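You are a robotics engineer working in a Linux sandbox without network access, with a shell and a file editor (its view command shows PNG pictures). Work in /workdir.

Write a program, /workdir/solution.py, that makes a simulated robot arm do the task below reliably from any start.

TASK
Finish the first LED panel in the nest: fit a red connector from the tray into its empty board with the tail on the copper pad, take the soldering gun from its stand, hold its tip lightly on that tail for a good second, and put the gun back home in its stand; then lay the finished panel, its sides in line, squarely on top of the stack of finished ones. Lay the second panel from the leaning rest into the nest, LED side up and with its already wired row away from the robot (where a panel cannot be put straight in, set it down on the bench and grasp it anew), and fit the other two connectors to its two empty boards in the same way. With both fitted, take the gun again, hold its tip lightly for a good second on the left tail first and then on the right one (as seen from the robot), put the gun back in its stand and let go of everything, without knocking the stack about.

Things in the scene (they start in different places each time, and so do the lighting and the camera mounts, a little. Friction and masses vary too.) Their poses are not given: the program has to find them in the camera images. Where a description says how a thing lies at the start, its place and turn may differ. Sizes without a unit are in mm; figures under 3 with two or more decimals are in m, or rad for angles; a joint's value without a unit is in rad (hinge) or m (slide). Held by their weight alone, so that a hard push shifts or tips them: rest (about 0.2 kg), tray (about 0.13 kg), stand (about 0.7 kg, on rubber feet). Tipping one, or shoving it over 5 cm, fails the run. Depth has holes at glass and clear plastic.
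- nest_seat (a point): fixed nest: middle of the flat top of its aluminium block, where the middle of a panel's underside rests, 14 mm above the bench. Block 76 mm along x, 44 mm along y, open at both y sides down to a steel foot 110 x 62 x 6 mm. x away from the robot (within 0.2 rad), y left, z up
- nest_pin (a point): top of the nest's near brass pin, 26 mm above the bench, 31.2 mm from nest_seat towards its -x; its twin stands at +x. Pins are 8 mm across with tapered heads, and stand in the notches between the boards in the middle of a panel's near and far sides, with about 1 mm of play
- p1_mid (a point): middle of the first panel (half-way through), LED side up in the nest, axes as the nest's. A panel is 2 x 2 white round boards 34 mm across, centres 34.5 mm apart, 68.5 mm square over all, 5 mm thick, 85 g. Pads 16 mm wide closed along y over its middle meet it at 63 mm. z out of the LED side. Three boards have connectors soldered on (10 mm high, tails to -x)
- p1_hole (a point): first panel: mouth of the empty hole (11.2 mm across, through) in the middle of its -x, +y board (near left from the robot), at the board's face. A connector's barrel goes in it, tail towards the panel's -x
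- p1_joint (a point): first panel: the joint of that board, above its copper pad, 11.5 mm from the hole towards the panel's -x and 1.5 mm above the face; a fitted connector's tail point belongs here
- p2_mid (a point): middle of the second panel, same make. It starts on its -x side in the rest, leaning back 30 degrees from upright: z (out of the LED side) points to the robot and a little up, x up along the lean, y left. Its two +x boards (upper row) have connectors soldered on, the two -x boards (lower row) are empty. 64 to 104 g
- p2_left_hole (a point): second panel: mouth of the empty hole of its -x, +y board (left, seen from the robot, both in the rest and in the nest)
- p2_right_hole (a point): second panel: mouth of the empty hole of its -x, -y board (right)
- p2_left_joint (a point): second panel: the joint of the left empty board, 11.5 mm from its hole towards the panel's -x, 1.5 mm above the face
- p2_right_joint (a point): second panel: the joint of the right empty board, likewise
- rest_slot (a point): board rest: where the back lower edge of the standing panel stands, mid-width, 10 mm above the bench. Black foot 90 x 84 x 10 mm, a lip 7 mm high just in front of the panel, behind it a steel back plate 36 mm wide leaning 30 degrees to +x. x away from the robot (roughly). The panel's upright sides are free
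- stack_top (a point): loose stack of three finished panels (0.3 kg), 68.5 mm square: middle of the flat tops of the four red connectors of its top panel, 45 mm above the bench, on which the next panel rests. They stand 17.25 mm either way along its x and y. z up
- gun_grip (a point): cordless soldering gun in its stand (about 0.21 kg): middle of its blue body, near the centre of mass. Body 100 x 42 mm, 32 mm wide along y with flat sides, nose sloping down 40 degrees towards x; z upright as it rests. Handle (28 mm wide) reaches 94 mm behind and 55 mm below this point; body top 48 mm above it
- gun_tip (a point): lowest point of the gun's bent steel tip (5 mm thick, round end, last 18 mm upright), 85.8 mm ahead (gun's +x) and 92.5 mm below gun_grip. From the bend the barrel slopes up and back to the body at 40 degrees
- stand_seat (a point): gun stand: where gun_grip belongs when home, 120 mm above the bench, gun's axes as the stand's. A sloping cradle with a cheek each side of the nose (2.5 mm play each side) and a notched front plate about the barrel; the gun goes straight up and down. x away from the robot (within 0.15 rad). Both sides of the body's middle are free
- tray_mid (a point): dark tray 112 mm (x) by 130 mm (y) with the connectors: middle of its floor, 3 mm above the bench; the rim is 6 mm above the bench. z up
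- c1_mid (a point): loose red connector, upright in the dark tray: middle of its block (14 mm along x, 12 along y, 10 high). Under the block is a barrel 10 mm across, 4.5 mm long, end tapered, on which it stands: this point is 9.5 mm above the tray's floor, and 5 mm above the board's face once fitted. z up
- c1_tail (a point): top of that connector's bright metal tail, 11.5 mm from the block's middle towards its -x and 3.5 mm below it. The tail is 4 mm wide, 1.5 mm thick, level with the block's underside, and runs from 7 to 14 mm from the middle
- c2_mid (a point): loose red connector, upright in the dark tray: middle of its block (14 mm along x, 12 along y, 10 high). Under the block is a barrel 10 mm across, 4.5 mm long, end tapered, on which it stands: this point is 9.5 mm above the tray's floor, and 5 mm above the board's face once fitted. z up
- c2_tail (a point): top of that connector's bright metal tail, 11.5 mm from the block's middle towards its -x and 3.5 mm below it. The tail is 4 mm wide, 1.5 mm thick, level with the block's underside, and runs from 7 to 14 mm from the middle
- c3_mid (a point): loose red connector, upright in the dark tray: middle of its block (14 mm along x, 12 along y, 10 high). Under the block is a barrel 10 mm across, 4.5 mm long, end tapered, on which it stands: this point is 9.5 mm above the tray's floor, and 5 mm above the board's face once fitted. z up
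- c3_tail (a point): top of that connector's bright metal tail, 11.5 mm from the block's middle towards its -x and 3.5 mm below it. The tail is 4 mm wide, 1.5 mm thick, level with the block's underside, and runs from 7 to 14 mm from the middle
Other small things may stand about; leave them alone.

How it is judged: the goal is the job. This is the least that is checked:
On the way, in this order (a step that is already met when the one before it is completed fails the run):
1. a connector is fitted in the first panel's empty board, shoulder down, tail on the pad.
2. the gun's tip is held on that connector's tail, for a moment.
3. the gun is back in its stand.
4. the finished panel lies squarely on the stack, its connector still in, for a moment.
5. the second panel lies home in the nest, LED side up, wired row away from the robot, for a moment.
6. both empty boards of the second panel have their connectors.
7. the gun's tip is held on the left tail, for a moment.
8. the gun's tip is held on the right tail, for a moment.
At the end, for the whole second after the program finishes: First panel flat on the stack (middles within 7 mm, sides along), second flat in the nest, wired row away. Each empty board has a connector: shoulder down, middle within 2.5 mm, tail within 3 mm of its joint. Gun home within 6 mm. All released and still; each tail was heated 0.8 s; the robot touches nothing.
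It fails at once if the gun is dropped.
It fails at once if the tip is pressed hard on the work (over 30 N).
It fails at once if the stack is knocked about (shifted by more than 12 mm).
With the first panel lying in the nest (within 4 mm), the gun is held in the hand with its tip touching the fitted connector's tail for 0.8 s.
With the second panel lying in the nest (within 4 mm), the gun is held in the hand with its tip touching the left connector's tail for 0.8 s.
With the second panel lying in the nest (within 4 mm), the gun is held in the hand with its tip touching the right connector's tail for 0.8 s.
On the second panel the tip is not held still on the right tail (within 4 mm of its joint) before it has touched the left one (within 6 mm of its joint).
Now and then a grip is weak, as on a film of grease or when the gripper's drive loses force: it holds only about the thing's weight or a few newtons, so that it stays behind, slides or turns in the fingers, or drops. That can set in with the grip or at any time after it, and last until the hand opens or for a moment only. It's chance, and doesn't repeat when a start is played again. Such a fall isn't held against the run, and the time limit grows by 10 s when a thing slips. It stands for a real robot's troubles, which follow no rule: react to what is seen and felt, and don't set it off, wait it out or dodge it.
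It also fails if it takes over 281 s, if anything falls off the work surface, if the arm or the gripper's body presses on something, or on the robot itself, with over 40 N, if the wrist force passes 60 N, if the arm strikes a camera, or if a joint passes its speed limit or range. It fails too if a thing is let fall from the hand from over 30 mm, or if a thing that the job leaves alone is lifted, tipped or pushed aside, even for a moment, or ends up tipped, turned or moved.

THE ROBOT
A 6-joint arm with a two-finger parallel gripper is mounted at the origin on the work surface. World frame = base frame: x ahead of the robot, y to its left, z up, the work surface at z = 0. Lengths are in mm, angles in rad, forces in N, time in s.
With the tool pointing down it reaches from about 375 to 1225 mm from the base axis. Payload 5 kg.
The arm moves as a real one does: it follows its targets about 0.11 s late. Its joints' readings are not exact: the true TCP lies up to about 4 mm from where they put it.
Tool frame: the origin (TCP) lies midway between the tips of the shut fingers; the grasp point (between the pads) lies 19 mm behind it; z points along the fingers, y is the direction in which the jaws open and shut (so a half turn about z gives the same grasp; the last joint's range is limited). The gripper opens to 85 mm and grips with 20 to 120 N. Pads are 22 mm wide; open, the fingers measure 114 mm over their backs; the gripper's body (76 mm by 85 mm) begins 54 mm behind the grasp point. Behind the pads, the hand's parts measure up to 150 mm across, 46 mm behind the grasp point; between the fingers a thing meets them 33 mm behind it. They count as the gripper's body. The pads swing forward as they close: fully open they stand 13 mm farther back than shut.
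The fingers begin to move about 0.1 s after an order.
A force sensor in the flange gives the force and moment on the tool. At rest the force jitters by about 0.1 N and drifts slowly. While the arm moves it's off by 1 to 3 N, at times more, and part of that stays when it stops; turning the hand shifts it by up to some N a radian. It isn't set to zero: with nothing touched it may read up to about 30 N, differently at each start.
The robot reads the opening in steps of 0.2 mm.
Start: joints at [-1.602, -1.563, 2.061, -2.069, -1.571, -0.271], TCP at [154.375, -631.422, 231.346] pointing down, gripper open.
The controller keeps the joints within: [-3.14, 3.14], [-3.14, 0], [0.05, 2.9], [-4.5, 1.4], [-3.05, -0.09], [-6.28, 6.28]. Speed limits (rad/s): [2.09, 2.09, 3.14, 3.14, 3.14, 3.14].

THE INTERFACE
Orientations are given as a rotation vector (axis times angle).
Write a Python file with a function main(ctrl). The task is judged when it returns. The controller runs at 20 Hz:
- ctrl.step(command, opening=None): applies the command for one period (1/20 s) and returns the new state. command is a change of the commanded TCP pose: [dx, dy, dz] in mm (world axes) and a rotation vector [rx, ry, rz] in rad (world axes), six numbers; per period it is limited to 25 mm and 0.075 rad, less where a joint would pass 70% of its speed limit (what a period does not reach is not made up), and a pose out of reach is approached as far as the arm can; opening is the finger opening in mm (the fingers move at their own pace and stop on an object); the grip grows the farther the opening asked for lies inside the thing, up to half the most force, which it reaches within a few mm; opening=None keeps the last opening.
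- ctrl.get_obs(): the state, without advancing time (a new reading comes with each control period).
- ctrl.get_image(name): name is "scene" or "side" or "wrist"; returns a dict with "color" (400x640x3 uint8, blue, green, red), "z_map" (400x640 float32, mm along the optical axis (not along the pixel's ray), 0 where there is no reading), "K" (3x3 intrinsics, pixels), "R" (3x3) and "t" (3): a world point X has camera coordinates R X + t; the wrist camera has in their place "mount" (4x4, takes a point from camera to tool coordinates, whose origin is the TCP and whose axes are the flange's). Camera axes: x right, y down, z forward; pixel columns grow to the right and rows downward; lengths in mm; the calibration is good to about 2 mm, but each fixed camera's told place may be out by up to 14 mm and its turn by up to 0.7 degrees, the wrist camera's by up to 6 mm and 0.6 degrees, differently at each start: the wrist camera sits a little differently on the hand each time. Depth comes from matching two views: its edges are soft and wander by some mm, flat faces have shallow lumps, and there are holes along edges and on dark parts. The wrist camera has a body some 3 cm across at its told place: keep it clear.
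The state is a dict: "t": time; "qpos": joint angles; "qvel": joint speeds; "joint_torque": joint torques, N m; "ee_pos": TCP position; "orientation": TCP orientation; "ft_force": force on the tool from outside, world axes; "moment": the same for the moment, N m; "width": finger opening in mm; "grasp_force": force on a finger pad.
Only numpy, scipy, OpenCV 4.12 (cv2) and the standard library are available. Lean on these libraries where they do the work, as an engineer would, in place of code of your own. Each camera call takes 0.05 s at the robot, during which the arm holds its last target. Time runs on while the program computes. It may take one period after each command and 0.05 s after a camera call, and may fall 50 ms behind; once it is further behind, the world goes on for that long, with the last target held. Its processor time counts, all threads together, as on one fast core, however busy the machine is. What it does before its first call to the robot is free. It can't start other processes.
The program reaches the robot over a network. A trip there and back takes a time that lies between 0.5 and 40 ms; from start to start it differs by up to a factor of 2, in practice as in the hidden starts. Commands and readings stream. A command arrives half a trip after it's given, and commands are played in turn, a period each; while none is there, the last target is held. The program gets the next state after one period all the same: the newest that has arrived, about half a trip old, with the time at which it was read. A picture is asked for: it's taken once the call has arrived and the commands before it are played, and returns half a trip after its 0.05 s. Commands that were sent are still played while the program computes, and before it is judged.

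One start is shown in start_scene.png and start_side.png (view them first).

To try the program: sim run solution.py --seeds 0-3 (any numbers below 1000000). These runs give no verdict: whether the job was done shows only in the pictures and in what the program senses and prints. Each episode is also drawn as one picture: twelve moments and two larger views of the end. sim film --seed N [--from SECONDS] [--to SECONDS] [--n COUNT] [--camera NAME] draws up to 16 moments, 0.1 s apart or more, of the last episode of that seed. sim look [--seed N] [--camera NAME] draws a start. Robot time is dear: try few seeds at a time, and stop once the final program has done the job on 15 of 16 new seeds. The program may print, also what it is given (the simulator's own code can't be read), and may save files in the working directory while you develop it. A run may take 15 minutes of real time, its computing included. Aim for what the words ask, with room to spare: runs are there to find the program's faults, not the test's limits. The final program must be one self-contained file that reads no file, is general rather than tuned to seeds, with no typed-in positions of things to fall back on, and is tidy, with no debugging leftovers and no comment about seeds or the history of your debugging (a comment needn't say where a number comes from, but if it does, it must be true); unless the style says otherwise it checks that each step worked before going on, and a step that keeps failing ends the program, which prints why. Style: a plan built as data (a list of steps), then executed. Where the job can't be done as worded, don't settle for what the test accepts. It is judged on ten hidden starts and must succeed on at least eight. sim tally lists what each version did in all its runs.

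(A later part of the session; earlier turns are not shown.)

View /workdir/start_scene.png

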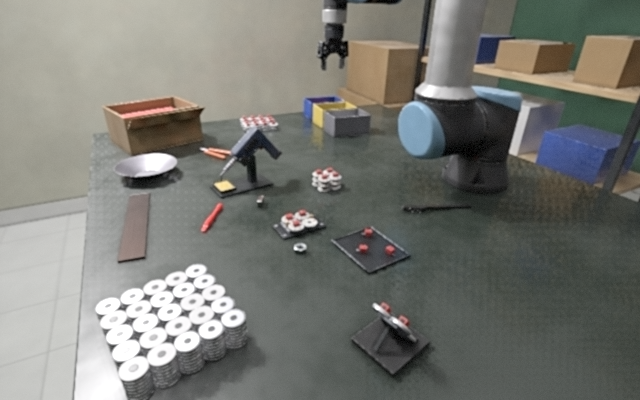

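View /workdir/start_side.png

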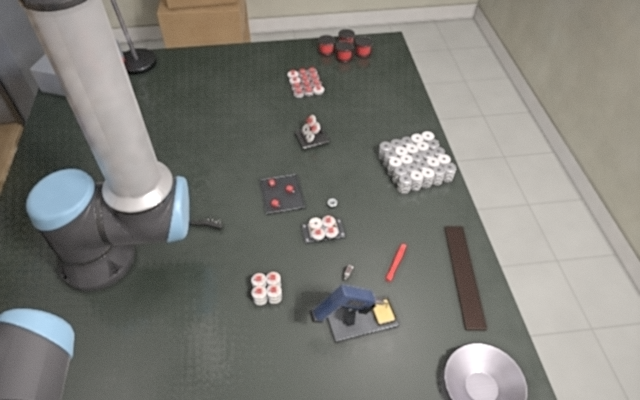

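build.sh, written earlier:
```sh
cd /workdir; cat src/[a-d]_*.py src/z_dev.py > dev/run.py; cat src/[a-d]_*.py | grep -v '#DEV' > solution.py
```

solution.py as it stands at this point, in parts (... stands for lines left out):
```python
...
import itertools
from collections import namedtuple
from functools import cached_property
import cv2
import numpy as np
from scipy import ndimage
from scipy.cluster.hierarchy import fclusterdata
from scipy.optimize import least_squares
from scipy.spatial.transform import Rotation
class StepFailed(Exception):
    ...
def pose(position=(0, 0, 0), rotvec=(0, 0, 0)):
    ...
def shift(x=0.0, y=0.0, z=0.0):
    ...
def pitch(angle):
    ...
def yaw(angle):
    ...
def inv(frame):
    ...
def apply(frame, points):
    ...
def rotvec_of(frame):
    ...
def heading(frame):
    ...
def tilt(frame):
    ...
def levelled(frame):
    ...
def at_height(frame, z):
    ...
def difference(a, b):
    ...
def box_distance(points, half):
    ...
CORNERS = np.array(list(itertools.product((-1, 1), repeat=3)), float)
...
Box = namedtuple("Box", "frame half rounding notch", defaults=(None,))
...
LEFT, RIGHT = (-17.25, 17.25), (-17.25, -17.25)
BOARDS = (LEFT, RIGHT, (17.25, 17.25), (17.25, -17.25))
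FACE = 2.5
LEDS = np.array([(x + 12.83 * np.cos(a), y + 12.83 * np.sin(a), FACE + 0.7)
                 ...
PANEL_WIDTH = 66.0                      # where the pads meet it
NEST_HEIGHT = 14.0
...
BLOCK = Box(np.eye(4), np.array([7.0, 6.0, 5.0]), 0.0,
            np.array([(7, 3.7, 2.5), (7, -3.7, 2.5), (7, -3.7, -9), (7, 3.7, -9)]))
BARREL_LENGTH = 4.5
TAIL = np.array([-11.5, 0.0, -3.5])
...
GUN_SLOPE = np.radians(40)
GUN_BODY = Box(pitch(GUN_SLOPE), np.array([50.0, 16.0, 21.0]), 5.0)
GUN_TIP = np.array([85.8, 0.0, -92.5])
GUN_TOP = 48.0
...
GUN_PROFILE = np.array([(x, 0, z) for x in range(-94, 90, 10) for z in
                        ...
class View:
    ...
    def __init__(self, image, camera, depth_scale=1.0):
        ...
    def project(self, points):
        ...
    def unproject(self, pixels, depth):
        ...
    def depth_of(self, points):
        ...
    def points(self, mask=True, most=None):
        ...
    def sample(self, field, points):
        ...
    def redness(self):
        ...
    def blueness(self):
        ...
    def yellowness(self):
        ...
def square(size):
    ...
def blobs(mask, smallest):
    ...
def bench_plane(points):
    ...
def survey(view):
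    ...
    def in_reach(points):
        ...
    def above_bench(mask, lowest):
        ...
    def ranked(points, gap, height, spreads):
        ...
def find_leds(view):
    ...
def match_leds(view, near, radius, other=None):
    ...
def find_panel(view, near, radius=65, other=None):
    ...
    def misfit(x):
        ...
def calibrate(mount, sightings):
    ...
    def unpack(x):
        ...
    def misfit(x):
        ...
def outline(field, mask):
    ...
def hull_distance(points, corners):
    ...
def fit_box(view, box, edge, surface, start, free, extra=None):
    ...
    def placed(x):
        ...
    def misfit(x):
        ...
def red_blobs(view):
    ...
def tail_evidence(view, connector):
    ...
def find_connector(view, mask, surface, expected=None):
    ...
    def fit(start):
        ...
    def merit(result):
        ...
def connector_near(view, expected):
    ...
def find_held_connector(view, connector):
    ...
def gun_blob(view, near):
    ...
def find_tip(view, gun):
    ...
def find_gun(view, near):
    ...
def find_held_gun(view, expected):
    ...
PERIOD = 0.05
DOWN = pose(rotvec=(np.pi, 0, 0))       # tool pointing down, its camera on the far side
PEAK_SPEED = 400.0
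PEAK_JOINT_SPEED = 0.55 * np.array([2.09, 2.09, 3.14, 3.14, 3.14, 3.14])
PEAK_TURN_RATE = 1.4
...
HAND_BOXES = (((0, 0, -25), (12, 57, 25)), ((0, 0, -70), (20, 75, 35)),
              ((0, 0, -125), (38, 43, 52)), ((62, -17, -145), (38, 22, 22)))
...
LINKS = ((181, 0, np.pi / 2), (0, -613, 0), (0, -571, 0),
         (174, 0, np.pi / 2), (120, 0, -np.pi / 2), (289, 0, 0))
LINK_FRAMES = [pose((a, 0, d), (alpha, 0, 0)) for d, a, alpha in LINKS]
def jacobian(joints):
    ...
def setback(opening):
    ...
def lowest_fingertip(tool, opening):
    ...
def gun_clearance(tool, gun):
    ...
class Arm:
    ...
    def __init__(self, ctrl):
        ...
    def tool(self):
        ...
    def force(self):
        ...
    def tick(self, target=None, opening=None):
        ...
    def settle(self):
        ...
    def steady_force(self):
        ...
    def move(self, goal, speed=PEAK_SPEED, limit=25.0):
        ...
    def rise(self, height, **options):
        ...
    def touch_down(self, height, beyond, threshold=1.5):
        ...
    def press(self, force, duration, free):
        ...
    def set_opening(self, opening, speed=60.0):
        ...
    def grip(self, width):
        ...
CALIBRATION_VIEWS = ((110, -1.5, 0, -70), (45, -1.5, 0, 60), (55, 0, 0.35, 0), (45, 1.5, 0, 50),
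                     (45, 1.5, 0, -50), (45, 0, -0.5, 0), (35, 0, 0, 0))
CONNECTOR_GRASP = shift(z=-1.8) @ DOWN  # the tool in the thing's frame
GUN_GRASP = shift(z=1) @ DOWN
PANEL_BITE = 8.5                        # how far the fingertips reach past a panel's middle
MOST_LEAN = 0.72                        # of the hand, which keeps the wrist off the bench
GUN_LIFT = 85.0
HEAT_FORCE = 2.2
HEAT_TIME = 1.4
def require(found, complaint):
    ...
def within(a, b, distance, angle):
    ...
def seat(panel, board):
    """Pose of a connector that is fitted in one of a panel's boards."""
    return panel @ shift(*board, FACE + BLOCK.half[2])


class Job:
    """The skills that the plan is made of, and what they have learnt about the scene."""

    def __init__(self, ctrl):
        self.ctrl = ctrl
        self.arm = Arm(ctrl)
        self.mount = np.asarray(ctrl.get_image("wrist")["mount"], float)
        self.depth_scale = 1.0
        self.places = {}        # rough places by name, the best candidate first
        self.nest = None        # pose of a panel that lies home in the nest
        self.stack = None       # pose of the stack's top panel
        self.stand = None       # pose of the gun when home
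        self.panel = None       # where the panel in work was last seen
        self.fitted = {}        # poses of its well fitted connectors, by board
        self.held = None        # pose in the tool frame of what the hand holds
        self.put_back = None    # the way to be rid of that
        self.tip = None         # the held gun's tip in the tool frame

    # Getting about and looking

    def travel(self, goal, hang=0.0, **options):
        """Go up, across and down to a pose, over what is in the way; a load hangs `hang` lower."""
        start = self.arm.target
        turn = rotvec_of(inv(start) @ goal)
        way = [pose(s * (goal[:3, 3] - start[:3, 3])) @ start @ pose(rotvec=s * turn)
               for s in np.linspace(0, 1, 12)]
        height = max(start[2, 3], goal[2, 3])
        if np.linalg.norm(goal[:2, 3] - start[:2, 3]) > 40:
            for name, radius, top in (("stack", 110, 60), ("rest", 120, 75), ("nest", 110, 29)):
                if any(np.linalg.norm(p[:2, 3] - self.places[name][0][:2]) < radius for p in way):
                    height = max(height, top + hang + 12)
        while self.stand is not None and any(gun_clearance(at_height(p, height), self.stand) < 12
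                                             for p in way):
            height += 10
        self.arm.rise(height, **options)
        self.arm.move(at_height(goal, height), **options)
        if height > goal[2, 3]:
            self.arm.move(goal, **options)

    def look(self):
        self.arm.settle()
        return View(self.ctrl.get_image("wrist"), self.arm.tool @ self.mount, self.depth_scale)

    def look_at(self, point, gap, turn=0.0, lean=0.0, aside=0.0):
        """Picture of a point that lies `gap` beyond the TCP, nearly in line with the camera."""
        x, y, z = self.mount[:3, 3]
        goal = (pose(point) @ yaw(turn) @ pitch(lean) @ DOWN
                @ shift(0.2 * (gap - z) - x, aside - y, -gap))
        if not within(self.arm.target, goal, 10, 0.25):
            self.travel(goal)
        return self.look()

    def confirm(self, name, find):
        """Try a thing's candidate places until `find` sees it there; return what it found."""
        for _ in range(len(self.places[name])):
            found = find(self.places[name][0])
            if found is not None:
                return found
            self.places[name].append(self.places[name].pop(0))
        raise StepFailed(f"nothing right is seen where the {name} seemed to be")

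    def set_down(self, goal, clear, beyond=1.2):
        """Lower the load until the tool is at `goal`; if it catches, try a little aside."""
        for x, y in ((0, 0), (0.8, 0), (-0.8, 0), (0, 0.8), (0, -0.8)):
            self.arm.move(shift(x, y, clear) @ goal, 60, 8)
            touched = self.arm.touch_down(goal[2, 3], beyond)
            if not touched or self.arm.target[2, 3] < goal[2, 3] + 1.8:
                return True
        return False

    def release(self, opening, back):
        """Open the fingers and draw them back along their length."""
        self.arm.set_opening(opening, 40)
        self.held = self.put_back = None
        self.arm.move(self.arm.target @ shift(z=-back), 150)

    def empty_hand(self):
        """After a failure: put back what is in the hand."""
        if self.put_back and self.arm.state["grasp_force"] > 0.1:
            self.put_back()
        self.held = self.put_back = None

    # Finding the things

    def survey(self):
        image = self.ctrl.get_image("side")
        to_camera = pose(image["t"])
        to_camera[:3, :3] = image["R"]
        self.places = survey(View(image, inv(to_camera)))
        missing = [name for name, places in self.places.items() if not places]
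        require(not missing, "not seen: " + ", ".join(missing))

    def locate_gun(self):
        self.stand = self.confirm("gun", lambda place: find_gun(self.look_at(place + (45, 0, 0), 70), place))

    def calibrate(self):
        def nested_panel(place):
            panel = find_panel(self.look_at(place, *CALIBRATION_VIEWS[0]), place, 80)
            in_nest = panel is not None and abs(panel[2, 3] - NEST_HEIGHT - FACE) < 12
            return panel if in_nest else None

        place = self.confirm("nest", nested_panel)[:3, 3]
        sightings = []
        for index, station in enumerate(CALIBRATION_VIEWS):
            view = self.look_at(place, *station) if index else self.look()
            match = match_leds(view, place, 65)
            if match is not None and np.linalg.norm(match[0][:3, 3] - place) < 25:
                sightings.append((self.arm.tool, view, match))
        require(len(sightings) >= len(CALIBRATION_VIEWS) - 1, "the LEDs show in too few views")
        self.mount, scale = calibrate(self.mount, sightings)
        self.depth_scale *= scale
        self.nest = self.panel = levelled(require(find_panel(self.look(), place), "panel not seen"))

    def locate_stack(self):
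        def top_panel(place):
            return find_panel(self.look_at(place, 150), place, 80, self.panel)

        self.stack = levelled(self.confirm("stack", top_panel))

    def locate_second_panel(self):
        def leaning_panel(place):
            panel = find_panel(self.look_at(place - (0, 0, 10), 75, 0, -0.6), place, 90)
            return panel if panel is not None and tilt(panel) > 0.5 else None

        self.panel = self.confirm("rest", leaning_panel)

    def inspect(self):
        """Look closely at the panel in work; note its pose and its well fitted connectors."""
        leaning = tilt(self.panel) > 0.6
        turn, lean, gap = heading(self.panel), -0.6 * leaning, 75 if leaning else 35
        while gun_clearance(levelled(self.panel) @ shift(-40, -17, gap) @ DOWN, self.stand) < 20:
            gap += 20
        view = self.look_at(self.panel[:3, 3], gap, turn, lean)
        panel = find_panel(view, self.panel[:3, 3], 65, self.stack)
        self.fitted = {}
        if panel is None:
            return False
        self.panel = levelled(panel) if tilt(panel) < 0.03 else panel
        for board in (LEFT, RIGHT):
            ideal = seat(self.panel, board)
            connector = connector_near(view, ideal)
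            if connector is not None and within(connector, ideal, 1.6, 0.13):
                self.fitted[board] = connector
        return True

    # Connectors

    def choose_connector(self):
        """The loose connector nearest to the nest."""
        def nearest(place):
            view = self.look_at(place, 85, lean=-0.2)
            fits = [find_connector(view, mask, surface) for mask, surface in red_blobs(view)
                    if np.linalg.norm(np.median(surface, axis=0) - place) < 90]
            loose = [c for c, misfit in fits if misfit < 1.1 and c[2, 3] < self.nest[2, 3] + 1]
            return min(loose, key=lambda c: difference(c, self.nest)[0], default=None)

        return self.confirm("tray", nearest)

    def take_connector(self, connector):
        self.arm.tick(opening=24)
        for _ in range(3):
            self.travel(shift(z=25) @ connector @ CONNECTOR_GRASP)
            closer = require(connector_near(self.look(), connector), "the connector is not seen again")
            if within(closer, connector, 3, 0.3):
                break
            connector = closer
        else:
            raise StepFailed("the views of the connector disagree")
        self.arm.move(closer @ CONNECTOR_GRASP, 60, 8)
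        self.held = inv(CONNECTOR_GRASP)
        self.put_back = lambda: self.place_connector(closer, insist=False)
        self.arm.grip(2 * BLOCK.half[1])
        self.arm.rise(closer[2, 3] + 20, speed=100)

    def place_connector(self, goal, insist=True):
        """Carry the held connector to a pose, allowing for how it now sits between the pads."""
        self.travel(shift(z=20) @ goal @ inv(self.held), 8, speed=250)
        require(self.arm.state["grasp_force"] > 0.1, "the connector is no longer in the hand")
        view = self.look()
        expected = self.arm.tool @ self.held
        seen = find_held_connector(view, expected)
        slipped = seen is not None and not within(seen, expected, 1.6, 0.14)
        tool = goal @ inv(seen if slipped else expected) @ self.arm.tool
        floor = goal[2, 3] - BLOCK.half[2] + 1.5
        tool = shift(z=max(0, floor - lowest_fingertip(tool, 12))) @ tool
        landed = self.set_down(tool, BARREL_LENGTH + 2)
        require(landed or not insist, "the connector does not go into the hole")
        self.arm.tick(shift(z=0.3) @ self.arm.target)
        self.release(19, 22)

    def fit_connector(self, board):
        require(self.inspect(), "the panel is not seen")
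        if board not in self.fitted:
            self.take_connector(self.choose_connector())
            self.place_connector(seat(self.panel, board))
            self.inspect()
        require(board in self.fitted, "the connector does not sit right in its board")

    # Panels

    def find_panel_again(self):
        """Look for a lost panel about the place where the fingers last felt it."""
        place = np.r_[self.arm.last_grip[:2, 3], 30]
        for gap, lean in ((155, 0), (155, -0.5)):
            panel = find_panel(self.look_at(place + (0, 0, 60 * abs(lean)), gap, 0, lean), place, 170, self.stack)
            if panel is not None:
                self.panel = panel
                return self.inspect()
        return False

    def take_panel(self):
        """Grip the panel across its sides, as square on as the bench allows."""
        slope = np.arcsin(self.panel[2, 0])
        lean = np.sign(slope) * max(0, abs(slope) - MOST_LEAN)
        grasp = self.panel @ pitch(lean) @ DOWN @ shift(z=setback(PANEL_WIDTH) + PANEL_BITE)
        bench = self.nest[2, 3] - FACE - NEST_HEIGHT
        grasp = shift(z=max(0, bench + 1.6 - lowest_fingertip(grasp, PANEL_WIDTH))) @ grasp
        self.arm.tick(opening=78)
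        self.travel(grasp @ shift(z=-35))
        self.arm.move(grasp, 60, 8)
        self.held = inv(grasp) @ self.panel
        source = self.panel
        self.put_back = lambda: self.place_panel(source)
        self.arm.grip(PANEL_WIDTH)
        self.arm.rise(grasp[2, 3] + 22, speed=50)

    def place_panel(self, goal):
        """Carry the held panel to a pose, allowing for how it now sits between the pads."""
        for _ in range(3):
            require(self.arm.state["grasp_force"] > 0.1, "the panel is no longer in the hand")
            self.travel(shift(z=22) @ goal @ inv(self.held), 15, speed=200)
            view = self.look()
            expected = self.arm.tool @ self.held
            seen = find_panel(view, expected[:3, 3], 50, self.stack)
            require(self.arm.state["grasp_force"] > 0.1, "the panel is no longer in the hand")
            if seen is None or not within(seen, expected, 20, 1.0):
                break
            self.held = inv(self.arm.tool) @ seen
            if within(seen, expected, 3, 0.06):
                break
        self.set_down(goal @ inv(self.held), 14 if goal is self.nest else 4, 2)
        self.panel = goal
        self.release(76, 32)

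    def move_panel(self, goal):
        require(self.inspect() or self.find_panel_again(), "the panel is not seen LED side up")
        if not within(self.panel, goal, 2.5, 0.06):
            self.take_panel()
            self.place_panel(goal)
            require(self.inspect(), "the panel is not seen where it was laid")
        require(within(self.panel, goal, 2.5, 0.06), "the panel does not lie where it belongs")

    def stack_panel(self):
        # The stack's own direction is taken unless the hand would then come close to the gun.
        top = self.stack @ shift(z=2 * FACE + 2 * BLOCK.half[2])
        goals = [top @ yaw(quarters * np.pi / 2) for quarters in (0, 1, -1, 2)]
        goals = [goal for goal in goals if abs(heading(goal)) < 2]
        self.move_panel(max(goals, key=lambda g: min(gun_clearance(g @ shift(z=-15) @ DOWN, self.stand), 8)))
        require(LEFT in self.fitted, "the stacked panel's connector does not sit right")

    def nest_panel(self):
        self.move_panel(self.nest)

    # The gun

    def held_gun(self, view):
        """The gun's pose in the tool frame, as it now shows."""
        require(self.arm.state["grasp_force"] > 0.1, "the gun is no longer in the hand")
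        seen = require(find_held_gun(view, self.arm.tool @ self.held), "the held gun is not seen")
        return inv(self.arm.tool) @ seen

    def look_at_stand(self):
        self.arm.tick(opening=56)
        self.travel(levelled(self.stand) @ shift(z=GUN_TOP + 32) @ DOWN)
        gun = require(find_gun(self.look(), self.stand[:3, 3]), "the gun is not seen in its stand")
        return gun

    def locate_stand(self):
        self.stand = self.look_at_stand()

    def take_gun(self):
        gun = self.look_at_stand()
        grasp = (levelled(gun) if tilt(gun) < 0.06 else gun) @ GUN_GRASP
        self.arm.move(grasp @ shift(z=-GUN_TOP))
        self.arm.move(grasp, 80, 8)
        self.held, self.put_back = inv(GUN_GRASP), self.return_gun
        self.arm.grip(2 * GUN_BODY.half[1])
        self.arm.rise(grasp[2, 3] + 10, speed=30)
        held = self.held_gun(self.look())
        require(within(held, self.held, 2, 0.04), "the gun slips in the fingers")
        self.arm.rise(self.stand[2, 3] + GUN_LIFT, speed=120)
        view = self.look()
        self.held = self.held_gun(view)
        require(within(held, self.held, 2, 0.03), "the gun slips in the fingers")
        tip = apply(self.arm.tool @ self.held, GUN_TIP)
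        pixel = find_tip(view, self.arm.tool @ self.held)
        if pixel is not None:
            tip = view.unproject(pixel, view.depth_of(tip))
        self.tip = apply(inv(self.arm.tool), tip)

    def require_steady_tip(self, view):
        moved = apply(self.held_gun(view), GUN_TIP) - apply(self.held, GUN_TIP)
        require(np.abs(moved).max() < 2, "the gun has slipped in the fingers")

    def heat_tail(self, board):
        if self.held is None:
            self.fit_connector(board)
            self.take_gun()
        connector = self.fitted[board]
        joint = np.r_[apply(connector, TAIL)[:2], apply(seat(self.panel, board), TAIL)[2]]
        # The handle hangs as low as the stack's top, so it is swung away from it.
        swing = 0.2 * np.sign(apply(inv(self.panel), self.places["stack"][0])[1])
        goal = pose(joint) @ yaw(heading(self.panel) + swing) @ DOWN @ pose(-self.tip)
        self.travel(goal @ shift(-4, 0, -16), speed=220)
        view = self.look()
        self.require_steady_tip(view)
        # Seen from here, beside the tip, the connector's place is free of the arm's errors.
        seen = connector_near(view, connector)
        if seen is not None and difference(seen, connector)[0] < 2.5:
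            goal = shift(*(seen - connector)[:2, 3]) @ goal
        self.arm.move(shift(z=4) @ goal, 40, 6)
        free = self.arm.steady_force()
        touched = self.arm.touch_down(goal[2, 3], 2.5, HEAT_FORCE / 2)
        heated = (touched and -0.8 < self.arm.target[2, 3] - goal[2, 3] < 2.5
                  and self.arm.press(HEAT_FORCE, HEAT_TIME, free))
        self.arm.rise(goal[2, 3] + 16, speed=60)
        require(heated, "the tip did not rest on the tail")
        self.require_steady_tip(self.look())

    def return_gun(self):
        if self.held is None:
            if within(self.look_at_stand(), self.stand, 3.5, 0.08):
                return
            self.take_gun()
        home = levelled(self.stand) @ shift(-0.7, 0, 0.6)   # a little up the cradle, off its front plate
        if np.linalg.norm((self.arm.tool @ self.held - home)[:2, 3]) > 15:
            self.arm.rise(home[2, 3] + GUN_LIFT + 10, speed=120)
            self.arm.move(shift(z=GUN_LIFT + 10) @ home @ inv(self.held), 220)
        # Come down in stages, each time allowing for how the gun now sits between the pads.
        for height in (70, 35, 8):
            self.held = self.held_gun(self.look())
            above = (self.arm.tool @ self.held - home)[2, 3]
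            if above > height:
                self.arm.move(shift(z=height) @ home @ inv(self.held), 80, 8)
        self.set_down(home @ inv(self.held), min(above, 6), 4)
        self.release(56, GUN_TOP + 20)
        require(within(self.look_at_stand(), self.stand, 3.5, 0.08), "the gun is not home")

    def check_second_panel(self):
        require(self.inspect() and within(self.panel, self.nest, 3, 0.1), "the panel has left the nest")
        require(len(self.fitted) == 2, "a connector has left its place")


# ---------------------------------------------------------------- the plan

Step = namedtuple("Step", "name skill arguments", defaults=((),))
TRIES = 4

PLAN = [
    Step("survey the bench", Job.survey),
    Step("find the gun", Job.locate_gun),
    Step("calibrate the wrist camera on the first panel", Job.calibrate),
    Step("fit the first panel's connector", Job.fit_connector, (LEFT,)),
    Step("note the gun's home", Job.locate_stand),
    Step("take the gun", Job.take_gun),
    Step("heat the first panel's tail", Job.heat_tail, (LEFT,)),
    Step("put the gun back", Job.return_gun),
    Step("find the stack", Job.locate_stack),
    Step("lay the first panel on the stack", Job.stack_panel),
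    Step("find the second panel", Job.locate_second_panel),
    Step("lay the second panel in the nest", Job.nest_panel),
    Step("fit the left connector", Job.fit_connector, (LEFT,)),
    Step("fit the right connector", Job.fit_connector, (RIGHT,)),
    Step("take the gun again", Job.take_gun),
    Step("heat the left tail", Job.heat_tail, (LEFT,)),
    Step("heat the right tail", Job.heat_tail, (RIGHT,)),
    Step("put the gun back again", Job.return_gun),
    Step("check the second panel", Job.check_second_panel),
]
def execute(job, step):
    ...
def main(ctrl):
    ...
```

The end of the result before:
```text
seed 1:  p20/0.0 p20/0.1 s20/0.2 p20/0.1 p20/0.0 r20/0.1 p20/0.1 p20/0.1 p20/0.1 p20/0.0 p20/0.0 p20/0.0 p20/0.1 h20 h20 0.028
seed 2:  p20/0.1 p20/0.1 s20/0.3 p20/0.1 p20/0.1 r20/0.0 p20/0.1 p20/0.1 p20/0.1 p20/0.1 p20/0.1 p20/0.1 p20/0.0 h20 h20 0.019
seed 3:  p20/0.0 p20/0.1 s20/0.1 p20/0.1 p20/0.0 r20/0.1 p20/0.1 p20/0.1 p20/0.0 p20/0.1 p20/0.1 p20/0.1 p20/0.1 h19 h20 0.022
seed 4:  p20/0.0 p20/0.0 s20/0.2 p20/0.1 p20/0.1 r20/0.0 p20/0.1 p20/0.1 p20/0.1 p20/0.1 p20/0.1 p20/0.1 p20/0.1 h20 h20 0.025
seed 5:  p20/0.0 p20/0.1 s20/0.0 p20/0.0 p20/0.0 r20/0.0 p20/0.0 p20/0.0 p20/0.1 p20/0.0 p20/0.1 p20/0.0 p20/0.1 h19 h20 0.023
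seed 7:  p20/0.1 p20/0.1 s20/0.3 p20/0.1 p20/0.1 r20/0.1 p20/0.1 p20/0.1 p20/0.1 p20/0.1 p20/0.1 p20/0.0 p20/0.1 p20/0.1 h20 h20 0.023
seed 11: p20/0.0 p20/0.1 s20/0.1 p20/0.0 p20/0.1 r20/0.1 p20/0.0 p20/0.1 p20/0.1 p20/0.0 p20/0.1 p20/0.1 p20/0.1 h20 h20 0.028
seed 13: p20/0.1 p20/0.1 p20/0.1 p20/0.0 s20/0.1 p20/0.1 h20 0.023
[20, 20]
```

```bash
cd /workdir; sh build.sh; cat > dev/inj_common.py <<'E'

PLAN[:] = [s for s in PLAN if 'gun' not in s.name.replace('find the gun','') and 'heat' not in s.name and 'right' not in s.name and 'check' not in s.name]
def inject(name, faults):
    orig=getattr(Job,name)
    def f(self, goal, **k):
        fault = faults.pop(0) if faults else None
        if fault: self.log('INJECT'); goal = fault(self, goal)
        return orig(self, goal, **k)
    setattr(Job,name,f)
def drop(where, w):
    def f(self, goal):
        if where: self.travel(where(self,goal) @ inv(self.held), 15, speed=200)
        self.arm.settle(); self.arm.set_opening(w,150); self.arm.rise(self.arm.target[2,3]+30); return goal
    return f
E
cat dev/run.py dev/inj_common.py - > dev/injA.py <<'E'
inject('place_connector',[lambda s,g: g@yaw(.5), None, drop(lambda s,g: at_height(shift(-95,30)@g,s.bench+11),24)])
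inject('place_panel',[drop(lambda s,g: at_height(shift(-125,-20)@s.nest@yaw(.6),20),80), None, drop(lambda s,g: g@shift(5,6,16)@yaw(.1),80)])
E
cat dev/run.py dev/inj_common.py - > dev/injB.py <<'E'
PLAN[:] = [s for s in PLAN if 'left' not in s.name]
inject('place_connector',[drop(lambda s,g: g@shift(3,1.5,6),22)])
inject('place_panel',[drop(lambda s,g: g@shift(8,-5,12)@yaw(.2),80), None, drop(None,80), drop(lambda s,g: g@shift(0,38,16),80)])
E
(sim run dev/injA.py --seeds 6 > logs/iA.txt &  sim run dev/injB.py --seeds 13 > logs/iB.txt; wait); cut -c1-170 logs/iA.txt logs/iB.txt
```

```text
seed 6: ran (74.69 s, 0.86 s of it while the program computed)
  peaks (forces smoothed over 0.04 s; joint_speed as a share of its limit): {'wrist_N': 18.1, 'joint_speed': 0.54}
  printed:
       0.0 [85.5 0N] == survey the bench
       0.0 [85.5 0N] == find the gun
       2.6 [85.5 0N] gun [588.4, -349.3, 129.0, 0.1, -0.2, -0.2]
       2.6 [85.5 0N] == calibrate the wrist camera on the first panel
      17.3 [85.5 0N] mount [79.2, -20.4, -137.6, -14.2, -13.8, 89.3] 1.0085 [20, 20, 20, 20, 20, 20, 20] [563.3, -62.2, 16.9, 0.0, 0.0, -3.0]
      17.3 [85.5 0N] == fit the first panel's connector
      17.4 [85.5 0N] panel [563.3, -62.2, 17.0, -0.2, -0.2, -3.0]
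      17.4 [85.5 0N]   fitted (-17.25, -17.25) [0.2, 0.0, 0.0, 0.0, 0.0, 2.9] 0.46
      19.2 [85.5 0N] tray [([550.6, 112.2, 13.7, 0.0, 0.0, -62.3], 0.38, 3.9), ([492.7, 88.1, 13.3, 0.0, 0.0, 2.2], 0.31, 5.3), ([512.1, 149.8, 13.4, 0.0, 0.0, 121.1], 0.
      21.0 [24.0 0N] close [0.4, 0.2, -0.2, 0.0, 0.0, -0.3]
      23.3 [9.5 59N] INJECT
      25.3 [9.5 59N] held [-1.0, 0.0, -0.1, -0.0, -0.3, 0.0]
      27.8 [9.5 59N] set_down True 0.49
      30.2 [19.1 0N] panel [563.3, -62.2, 16.9, -0.3, -0.2, -3.0]
      30.2 [19.1 0N]   fitted (-17.25, 17.25) [-0.5, 0.1, 0.2, 0.0, 0.0, 27.0] 0.55
      30.2 [19.1 0N]   fitted (-17.25, -17.25) [0.2, 0.1, 0.1, 0.0, 0.0, 2.6] 0.46
    30.2 s: fit the first panel's connector, try 1: the connector does not sit right in its board
      30.2 [19.1 0N] == fit the first panel's connector
      30.4 [19.1 0N] panel [563.3, -62.2, 16.9, -0.2, -0.2, -3.0]
      30.4 [19.1 0N]   fitted (-17.25, 17.25) [-0.5, 0.2, 0.3, 0.0, 0.0, 26.9] 0.57
      30.4 [19.1 0N]   fitted (-17.25, -17.25) [0.3, 0.2, 0.3, 0.0, 0.0, 2.7] 0.45
      31.9 [24.0 0N] close [0.4, -0.3, 0.1, 0.0, 0.0, 2.1]
      35.5 [9.5 59N] held [0.4, -0.0, -0.2, -0.0, -1.4, 0.0]
      37.9 [9.5 59N] set_down True 0.6
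      39.9 [19.1 0N] panel [563.3, -62.2, 16.9, -0.3, -0.1, -3.0]
      39.9 [19.1 0N]   fitted (-17.25, 17.25) [-0.0, -0.2, 0.3, 0.0, 0.0, -0.6] 0.42
      39.9 [19.1 0N]   fitted (-17.25, -17.25) [0.2, 0.1, 0.1, 0.0, 0.0, 2.5] 0.48
      39.9 [19.1 0N] == find the stack
      41.9 [19.1 0N] stack [436.4, -192.6, 33.0, 0.0, 0.0, -2.0]
      41.9 [19.1 0N] == lay the first panel on the stack
      41.9 [19.1 0N] clearance [77, 102, 63]
      43.9 [19.1 0N] panel [563.3, -62.1, 16.9, -0.2, -0.2, -3.0]
      43.9 [19.1 0N]   fitted (-17.25, 17.25) [-0.0, -0.1, 0.3, 0.0, 0.0, -0.5] 0.43
      43.9 [19.1 0N]   fitted (-17.25, -17.25) [0.2, 0.1, 0.0, 0.0, 0.0, 2.0] 0.48
      47.6 [60.4 57N] INJECT
    51.7 s: lay the first panel on the stack, try 1: the panel is no longer in the hand
      51.7 [79.9 0N] == lay the first panel on the stack
      51.7 [79.9 0N] clearance [77, 102, 63]
      54.0 [79.9 0N] panel None
      58.2 [79.9 0N] panel [436.3, -81.9, 2.7, -0.3, -0.1, 33.4]
      58.2 [79.9 0N]   fitted (-17.25, 17.25) [6.2, -0.9, 2.3, 0.0, 0.0, 31.4] 0.69
      58.2 [79.9 0N]   fitted (-17.25, -17.25) [0.2, 0.1, 0.3, 0.0, 0.0, 0.5] 0.4
      65.4 [58.8 46N] held [0.3, -0.1, -2.0, -0.4, -0.3, 0.4]
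      68.1 [58.8 47N] set_down True 0.01
      70.3 [75.9 0N] panel [435.9, -192.8, 48.0, -0.3, -0.2, -2.3]
      70.3 [75.9 0N]   fitted (-17.25, 17.25) [6.3, -0.9, 2.2, 0.0, 0.0, 31.0] 0.67
      70.3 [75.9 0N]   fitted (-17.25, -17.25) [0.3, 0.1, 0.1, 0.0, 0.0, 1.4] 0.48
      70.3 [75.9 0N] placed [-0.5, -0.2, -0.0, 0.0, 0.0, -0.3]
    70.3 s: lay the first panel on the stack, try 2: the stacked panel's connector does not sit right
      70.3 [75.9 0N] == lay the first panel on the stack
      70.3 [75.9 0N] clearance [77, 102, 63]
      71.2 [75.9 0N] panel [436.0, -192.7, 48.2, -0.5, -0.1, -2.2]
      71.2 [75.9 0N]   fitted (-17.25, 17.25) [5.4, -1.3, 1.9, 0.0, 0.0, -55.7] 0.77
      71.2 [75.9 0N]   fitted (-17.25, -17.25) [0.2, 0.2, 0.2, 0.0, 0.0, 1.2] 0.46
    71.2 s: lay the first panel on the stack, try 3: the stacked panel's connector does not sit right
      71.2 [75.9 0N] == lay the first panel on the stack
      71.2 [75.9 0N] clearance [77, 102, 63]
      72.3 [75.9 0N] panel [435.8, -192.8, 47.8, -0.3, -0.2, -2.3]
      72.3 [75.9 0N]   fitted (-17.25, 17.25) [7.0, -1.9, 2.2, 0.0, 0.0, 34.4] 0.78
      72.3 [75.9 0N]   fitted (-17.25, -17.25) [0.4, 0.4, 0.3, 0.0, 0.0, -2.1] 0.58
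    72.3 s: lay the first panel on the stack, try 4: the stacked panel's connector does not sit right
      72.3 [75.9 0N] == lay the first panel on the stack
      72.3 [75.9 0N] clearance [77, 102, 63]
      73.2 [75.9 0N] panel [435.9, -192.7, 47.9, -0.3, -0.2, -2.3]
      73.2 [75.9 0N]   fitted (-17.25, 17.25) [6.3, -0.9, 2.2, 0.0, 0.0, 32.4] 0.66
      73.2 [75.9 0N]   fitted (-17.25, -17.25) [0.3, 0.1, 0.3, 0.0, 0.0, 1.4] 0.46
    73.2 s: lay the first panel on the stack, try 5: the stacked panel's connector does not sit right
    Stopped: could not lay the first panel on the stack.
    saved /workdir/data/r_22111567
    GRIPLOSS []
seed 6 drawn, picture: /workdir/pics/film_32_6.png
1 run
seed 13: ran (77.58 s, 0.81 s of it while the program computed)
  peaks (forces smoothed over 0.04 s; joint_speed as a share of its limit): {'wrist_N': 10.72, 'joint_speed': 0.53}
  printed:
       0.0 [85.5 0N] == survey the bench
       0.0 [85.5 0N] == find the gun
       2.7 [85.5 0N] gun [568.6, -260.7, 125.3, -0.8, -1.2, 0.5]
       2.7 [85.5 0N] == calibrate the wrist camera on the first panel
      17.5 [85.5 0N] mount [80.1, -20.6, -138.8, -14.2, -14.5, 89.0] 1.0005 [20, 19, 20, 20, 20, 20, 20] [574.3, 25.7, 17.2, 0.0, 0.0, -5.6]
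      17.5 [85.5 0N] == fit the first panel's connector
      17.6 [85.5 0N] panel [574.3, 25.7, 17.2, -0.2, -0.3, -5.6]
      17.6 [85.5 0N]   fitted (-17.25, -17.25) [0.1, 0.1, 0.1, 0.0, 0.0, 0.6] 0.34
      19.5 [85.5 0N] tray [([583.6, 188.0, 14.0, 0.0, 0.0, 164.8], 0.45, 2.5), ([533.4, 152.1, 13.8, -0.0, -0.0, -158.1], 0.29, 4.5), ([531.4, 220.1, 13.6, 0.0, 0.0, -5.4
      23.1 [24.0 0N] close [0.5, -0.3, -0.6, 0.0, 0.0, 0.8]
      25.5 [9.5 59N] INJECT
    30.6 s: fit the first panel's connector, try 1: the connector has slipped out of the fingers
      30.6 [22.0 0N] == fit the first panel's connector
      31.7 [22.0 0N] panel [574.3, 25.6, 17.2, -0.4, -0.2, -5.5]
      31.7 [22.0 0N]   fitted (-17.25, 17.25) [0.1, 0.8, 0.2, 0.0, 0.0, -24.0] 0.34
      31.7 [22.0 0N]   fitted (-17.25, -17.25) [0.1, 0.1, 0.1, 0.0, 0.0, 0.1] 0.39
      33.3 [24.0 0N] close [0.0, 0.2, -0.0, 0.0, 0.0, -1.8]
      36.8 [9.5 59N] held [0.3, 0.0, -0.0, 0.0, -2.8, 0.0]
      39.4 [9.5 59N] set_down True 0.32
      41.4 [19.1 0N] panel [574.3, 25.6, 17.2, -0.3, -0.3, -5.5]
      41.4 [19.1 0N]   fitted (-17.25, 17.25) [-0.1, 0.2, 0.1, 0.0, 0.0, 1.9] 0.41
      41.4 [19.1 0N]   fitted (-17.25, -17.25) [0.2, 0.1, 0.1, 0.0, 0.0, 0.2] 0.39
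      41.4 [19.1 0N] == find the stack
      43.6 [19.1 0N] stack [433.0, -183.8, 33.2, 0.0, 0.0, 2.5]
      43.6 [19.1 0N] == lay the first panel on the stack
      43.6 [19.1 0N] clearance [19, 26, 26]
      45.8 [19.1 0N] panel [574.3, 25.7, 17.2, -0.3, -0.3, -5.5]
      45.8 [19.1 0N]   fitted (-17.25, 17.25) [-0.1, 0.2, 0.1, 0.0, 0.0, 1.5] 0.39
      45.8 [19.1 0N]   fitted (-17.25, -17.25) [0.2, 0.2, 0.2, 0.0, 0.0, -0.2] 0.39
      49.5 [60.4 56N] INJECT
    54.4 s: lay the first panel on the stack, try 1: the panel is no longer in the hand
      54.4 [79.9 0N] == lay the first panel on the stack
      54.4 [79.9 0N] clearance [19, 26, 26]
      56.9 [79.9 0N] panel None
      61.1 [79.9 0N] panel [440.8, -187.2, 48.0, -0.3, -0.1, 15.6]
      61.1 [79.9 0N]   fitted (-17.25, 17.25) [0.2, 0.3, 0.3, 0.0, 0.0, 8.4] 0.45
      61.1 [79.9 0N]   fitted (-17.25, -17.25) [0.3, -0.1, 0.2, 0.0, 0.0, 1.5] 0.38
      68.0 [60.4 57N] held [0.2, -0.1, -1.7, -0.1, -0.1, 0.3]
      70.9 [60.4 58N] set_down True -0.2
      73.2 [75.9 0N] panel [431.7, -183.4, 48.1, -0.4, -0.2, 1.7]
      73.2 [75.9 0N]   fitted (-17.25, 17.25) [0.3, 0.2, 0.1, 0.0, 0.0, 8.9] 0.43
      73.2 [75.9 0N]   fitted (-17.25, -17.25) [0.3, 0.1, 0.3, 0.0, 0.0, 0.2] 0.4
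      73.2 [75.9 0N] placed [-1.4, 0.5, -0.1, 0.0, 0.0, -0.8]
    73.2 s: lay the first panel on the stack, try 2: the stacked panel's connector does not sit right
      73.2 [75.9 0N] == lay the first panel on the stack
      73.2 [75.9 0N] clearance [19, 26, 26]
      74.1 [75.9 0N] panel [431.8, -183.3, 48.3, -0.4, -0.2, 1.7]
      74.1 [75.9 0N]   fitted (-17.25, -17.25) [0.4, 0.3, 0.3, 0.0, 0.0, -0.1] 0.35
      74.1 [75.9 0N]   fitted (-17.25, 17.25) [0.4, -0.2, 0.2, 0.0, 0.0, 10.2] 0.36
    74.1 s: lay the first panel on the stack, try 3: the stacked panel's connector does not sit right
      74.1 [75.9 0N] == lay the first panel on the stack
      74.1 [75.9 0N] clearance [19, 26, 26]
      75.2 [75.9 0N] panel [431.5, -183.4, 47.9, -0.3, -0.2, 1.6]
      75.2 [75.9 0N]   fitted (-17.25, 17.25) [0.6, -0.4, 0.3, 0.0, 0.0, 10.8] 0.33
      75.2 [75.9 0N]   fitted (-17.25, -17.25) [0.2, 0.2, 0.2, 0.0, 0.0, -4.4] 0.54
    75.2 s: lay the first panel on the stack, try 4: the stacked panel's connector does not sit right
      75.2 [75.9 0N] == lay the first panel on the stack
      75.2 [75.9 0N] clearance [19, 26, 26]
      76.0 [75.9 0N] panel [431.7, -183.4, 48.1, -0.4, -0.2, 1.7]
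      76.0 [75.9 0N]   fitted (-17.25, 17.25) [0.3, 0.2, 0.1, 0.0, 0.0, 9.3] 0.43
      76.0 [75.9 0N]   fitted (-17.25, -17.25) [0.3, 0.1, 0.2, 0.0, 0.0, 0.5] 0.4
    76.0 s: lay the first panel on the stack, try 5: the stacked panel's connector does not sit right
    Stopped: could not lay the first panel on the stack.
    saved /workdir/data/r_22111967
    GRIPLOSS []
seed 13 drawn, picture: /workdir/pics/film_33_13.png
1 run
```

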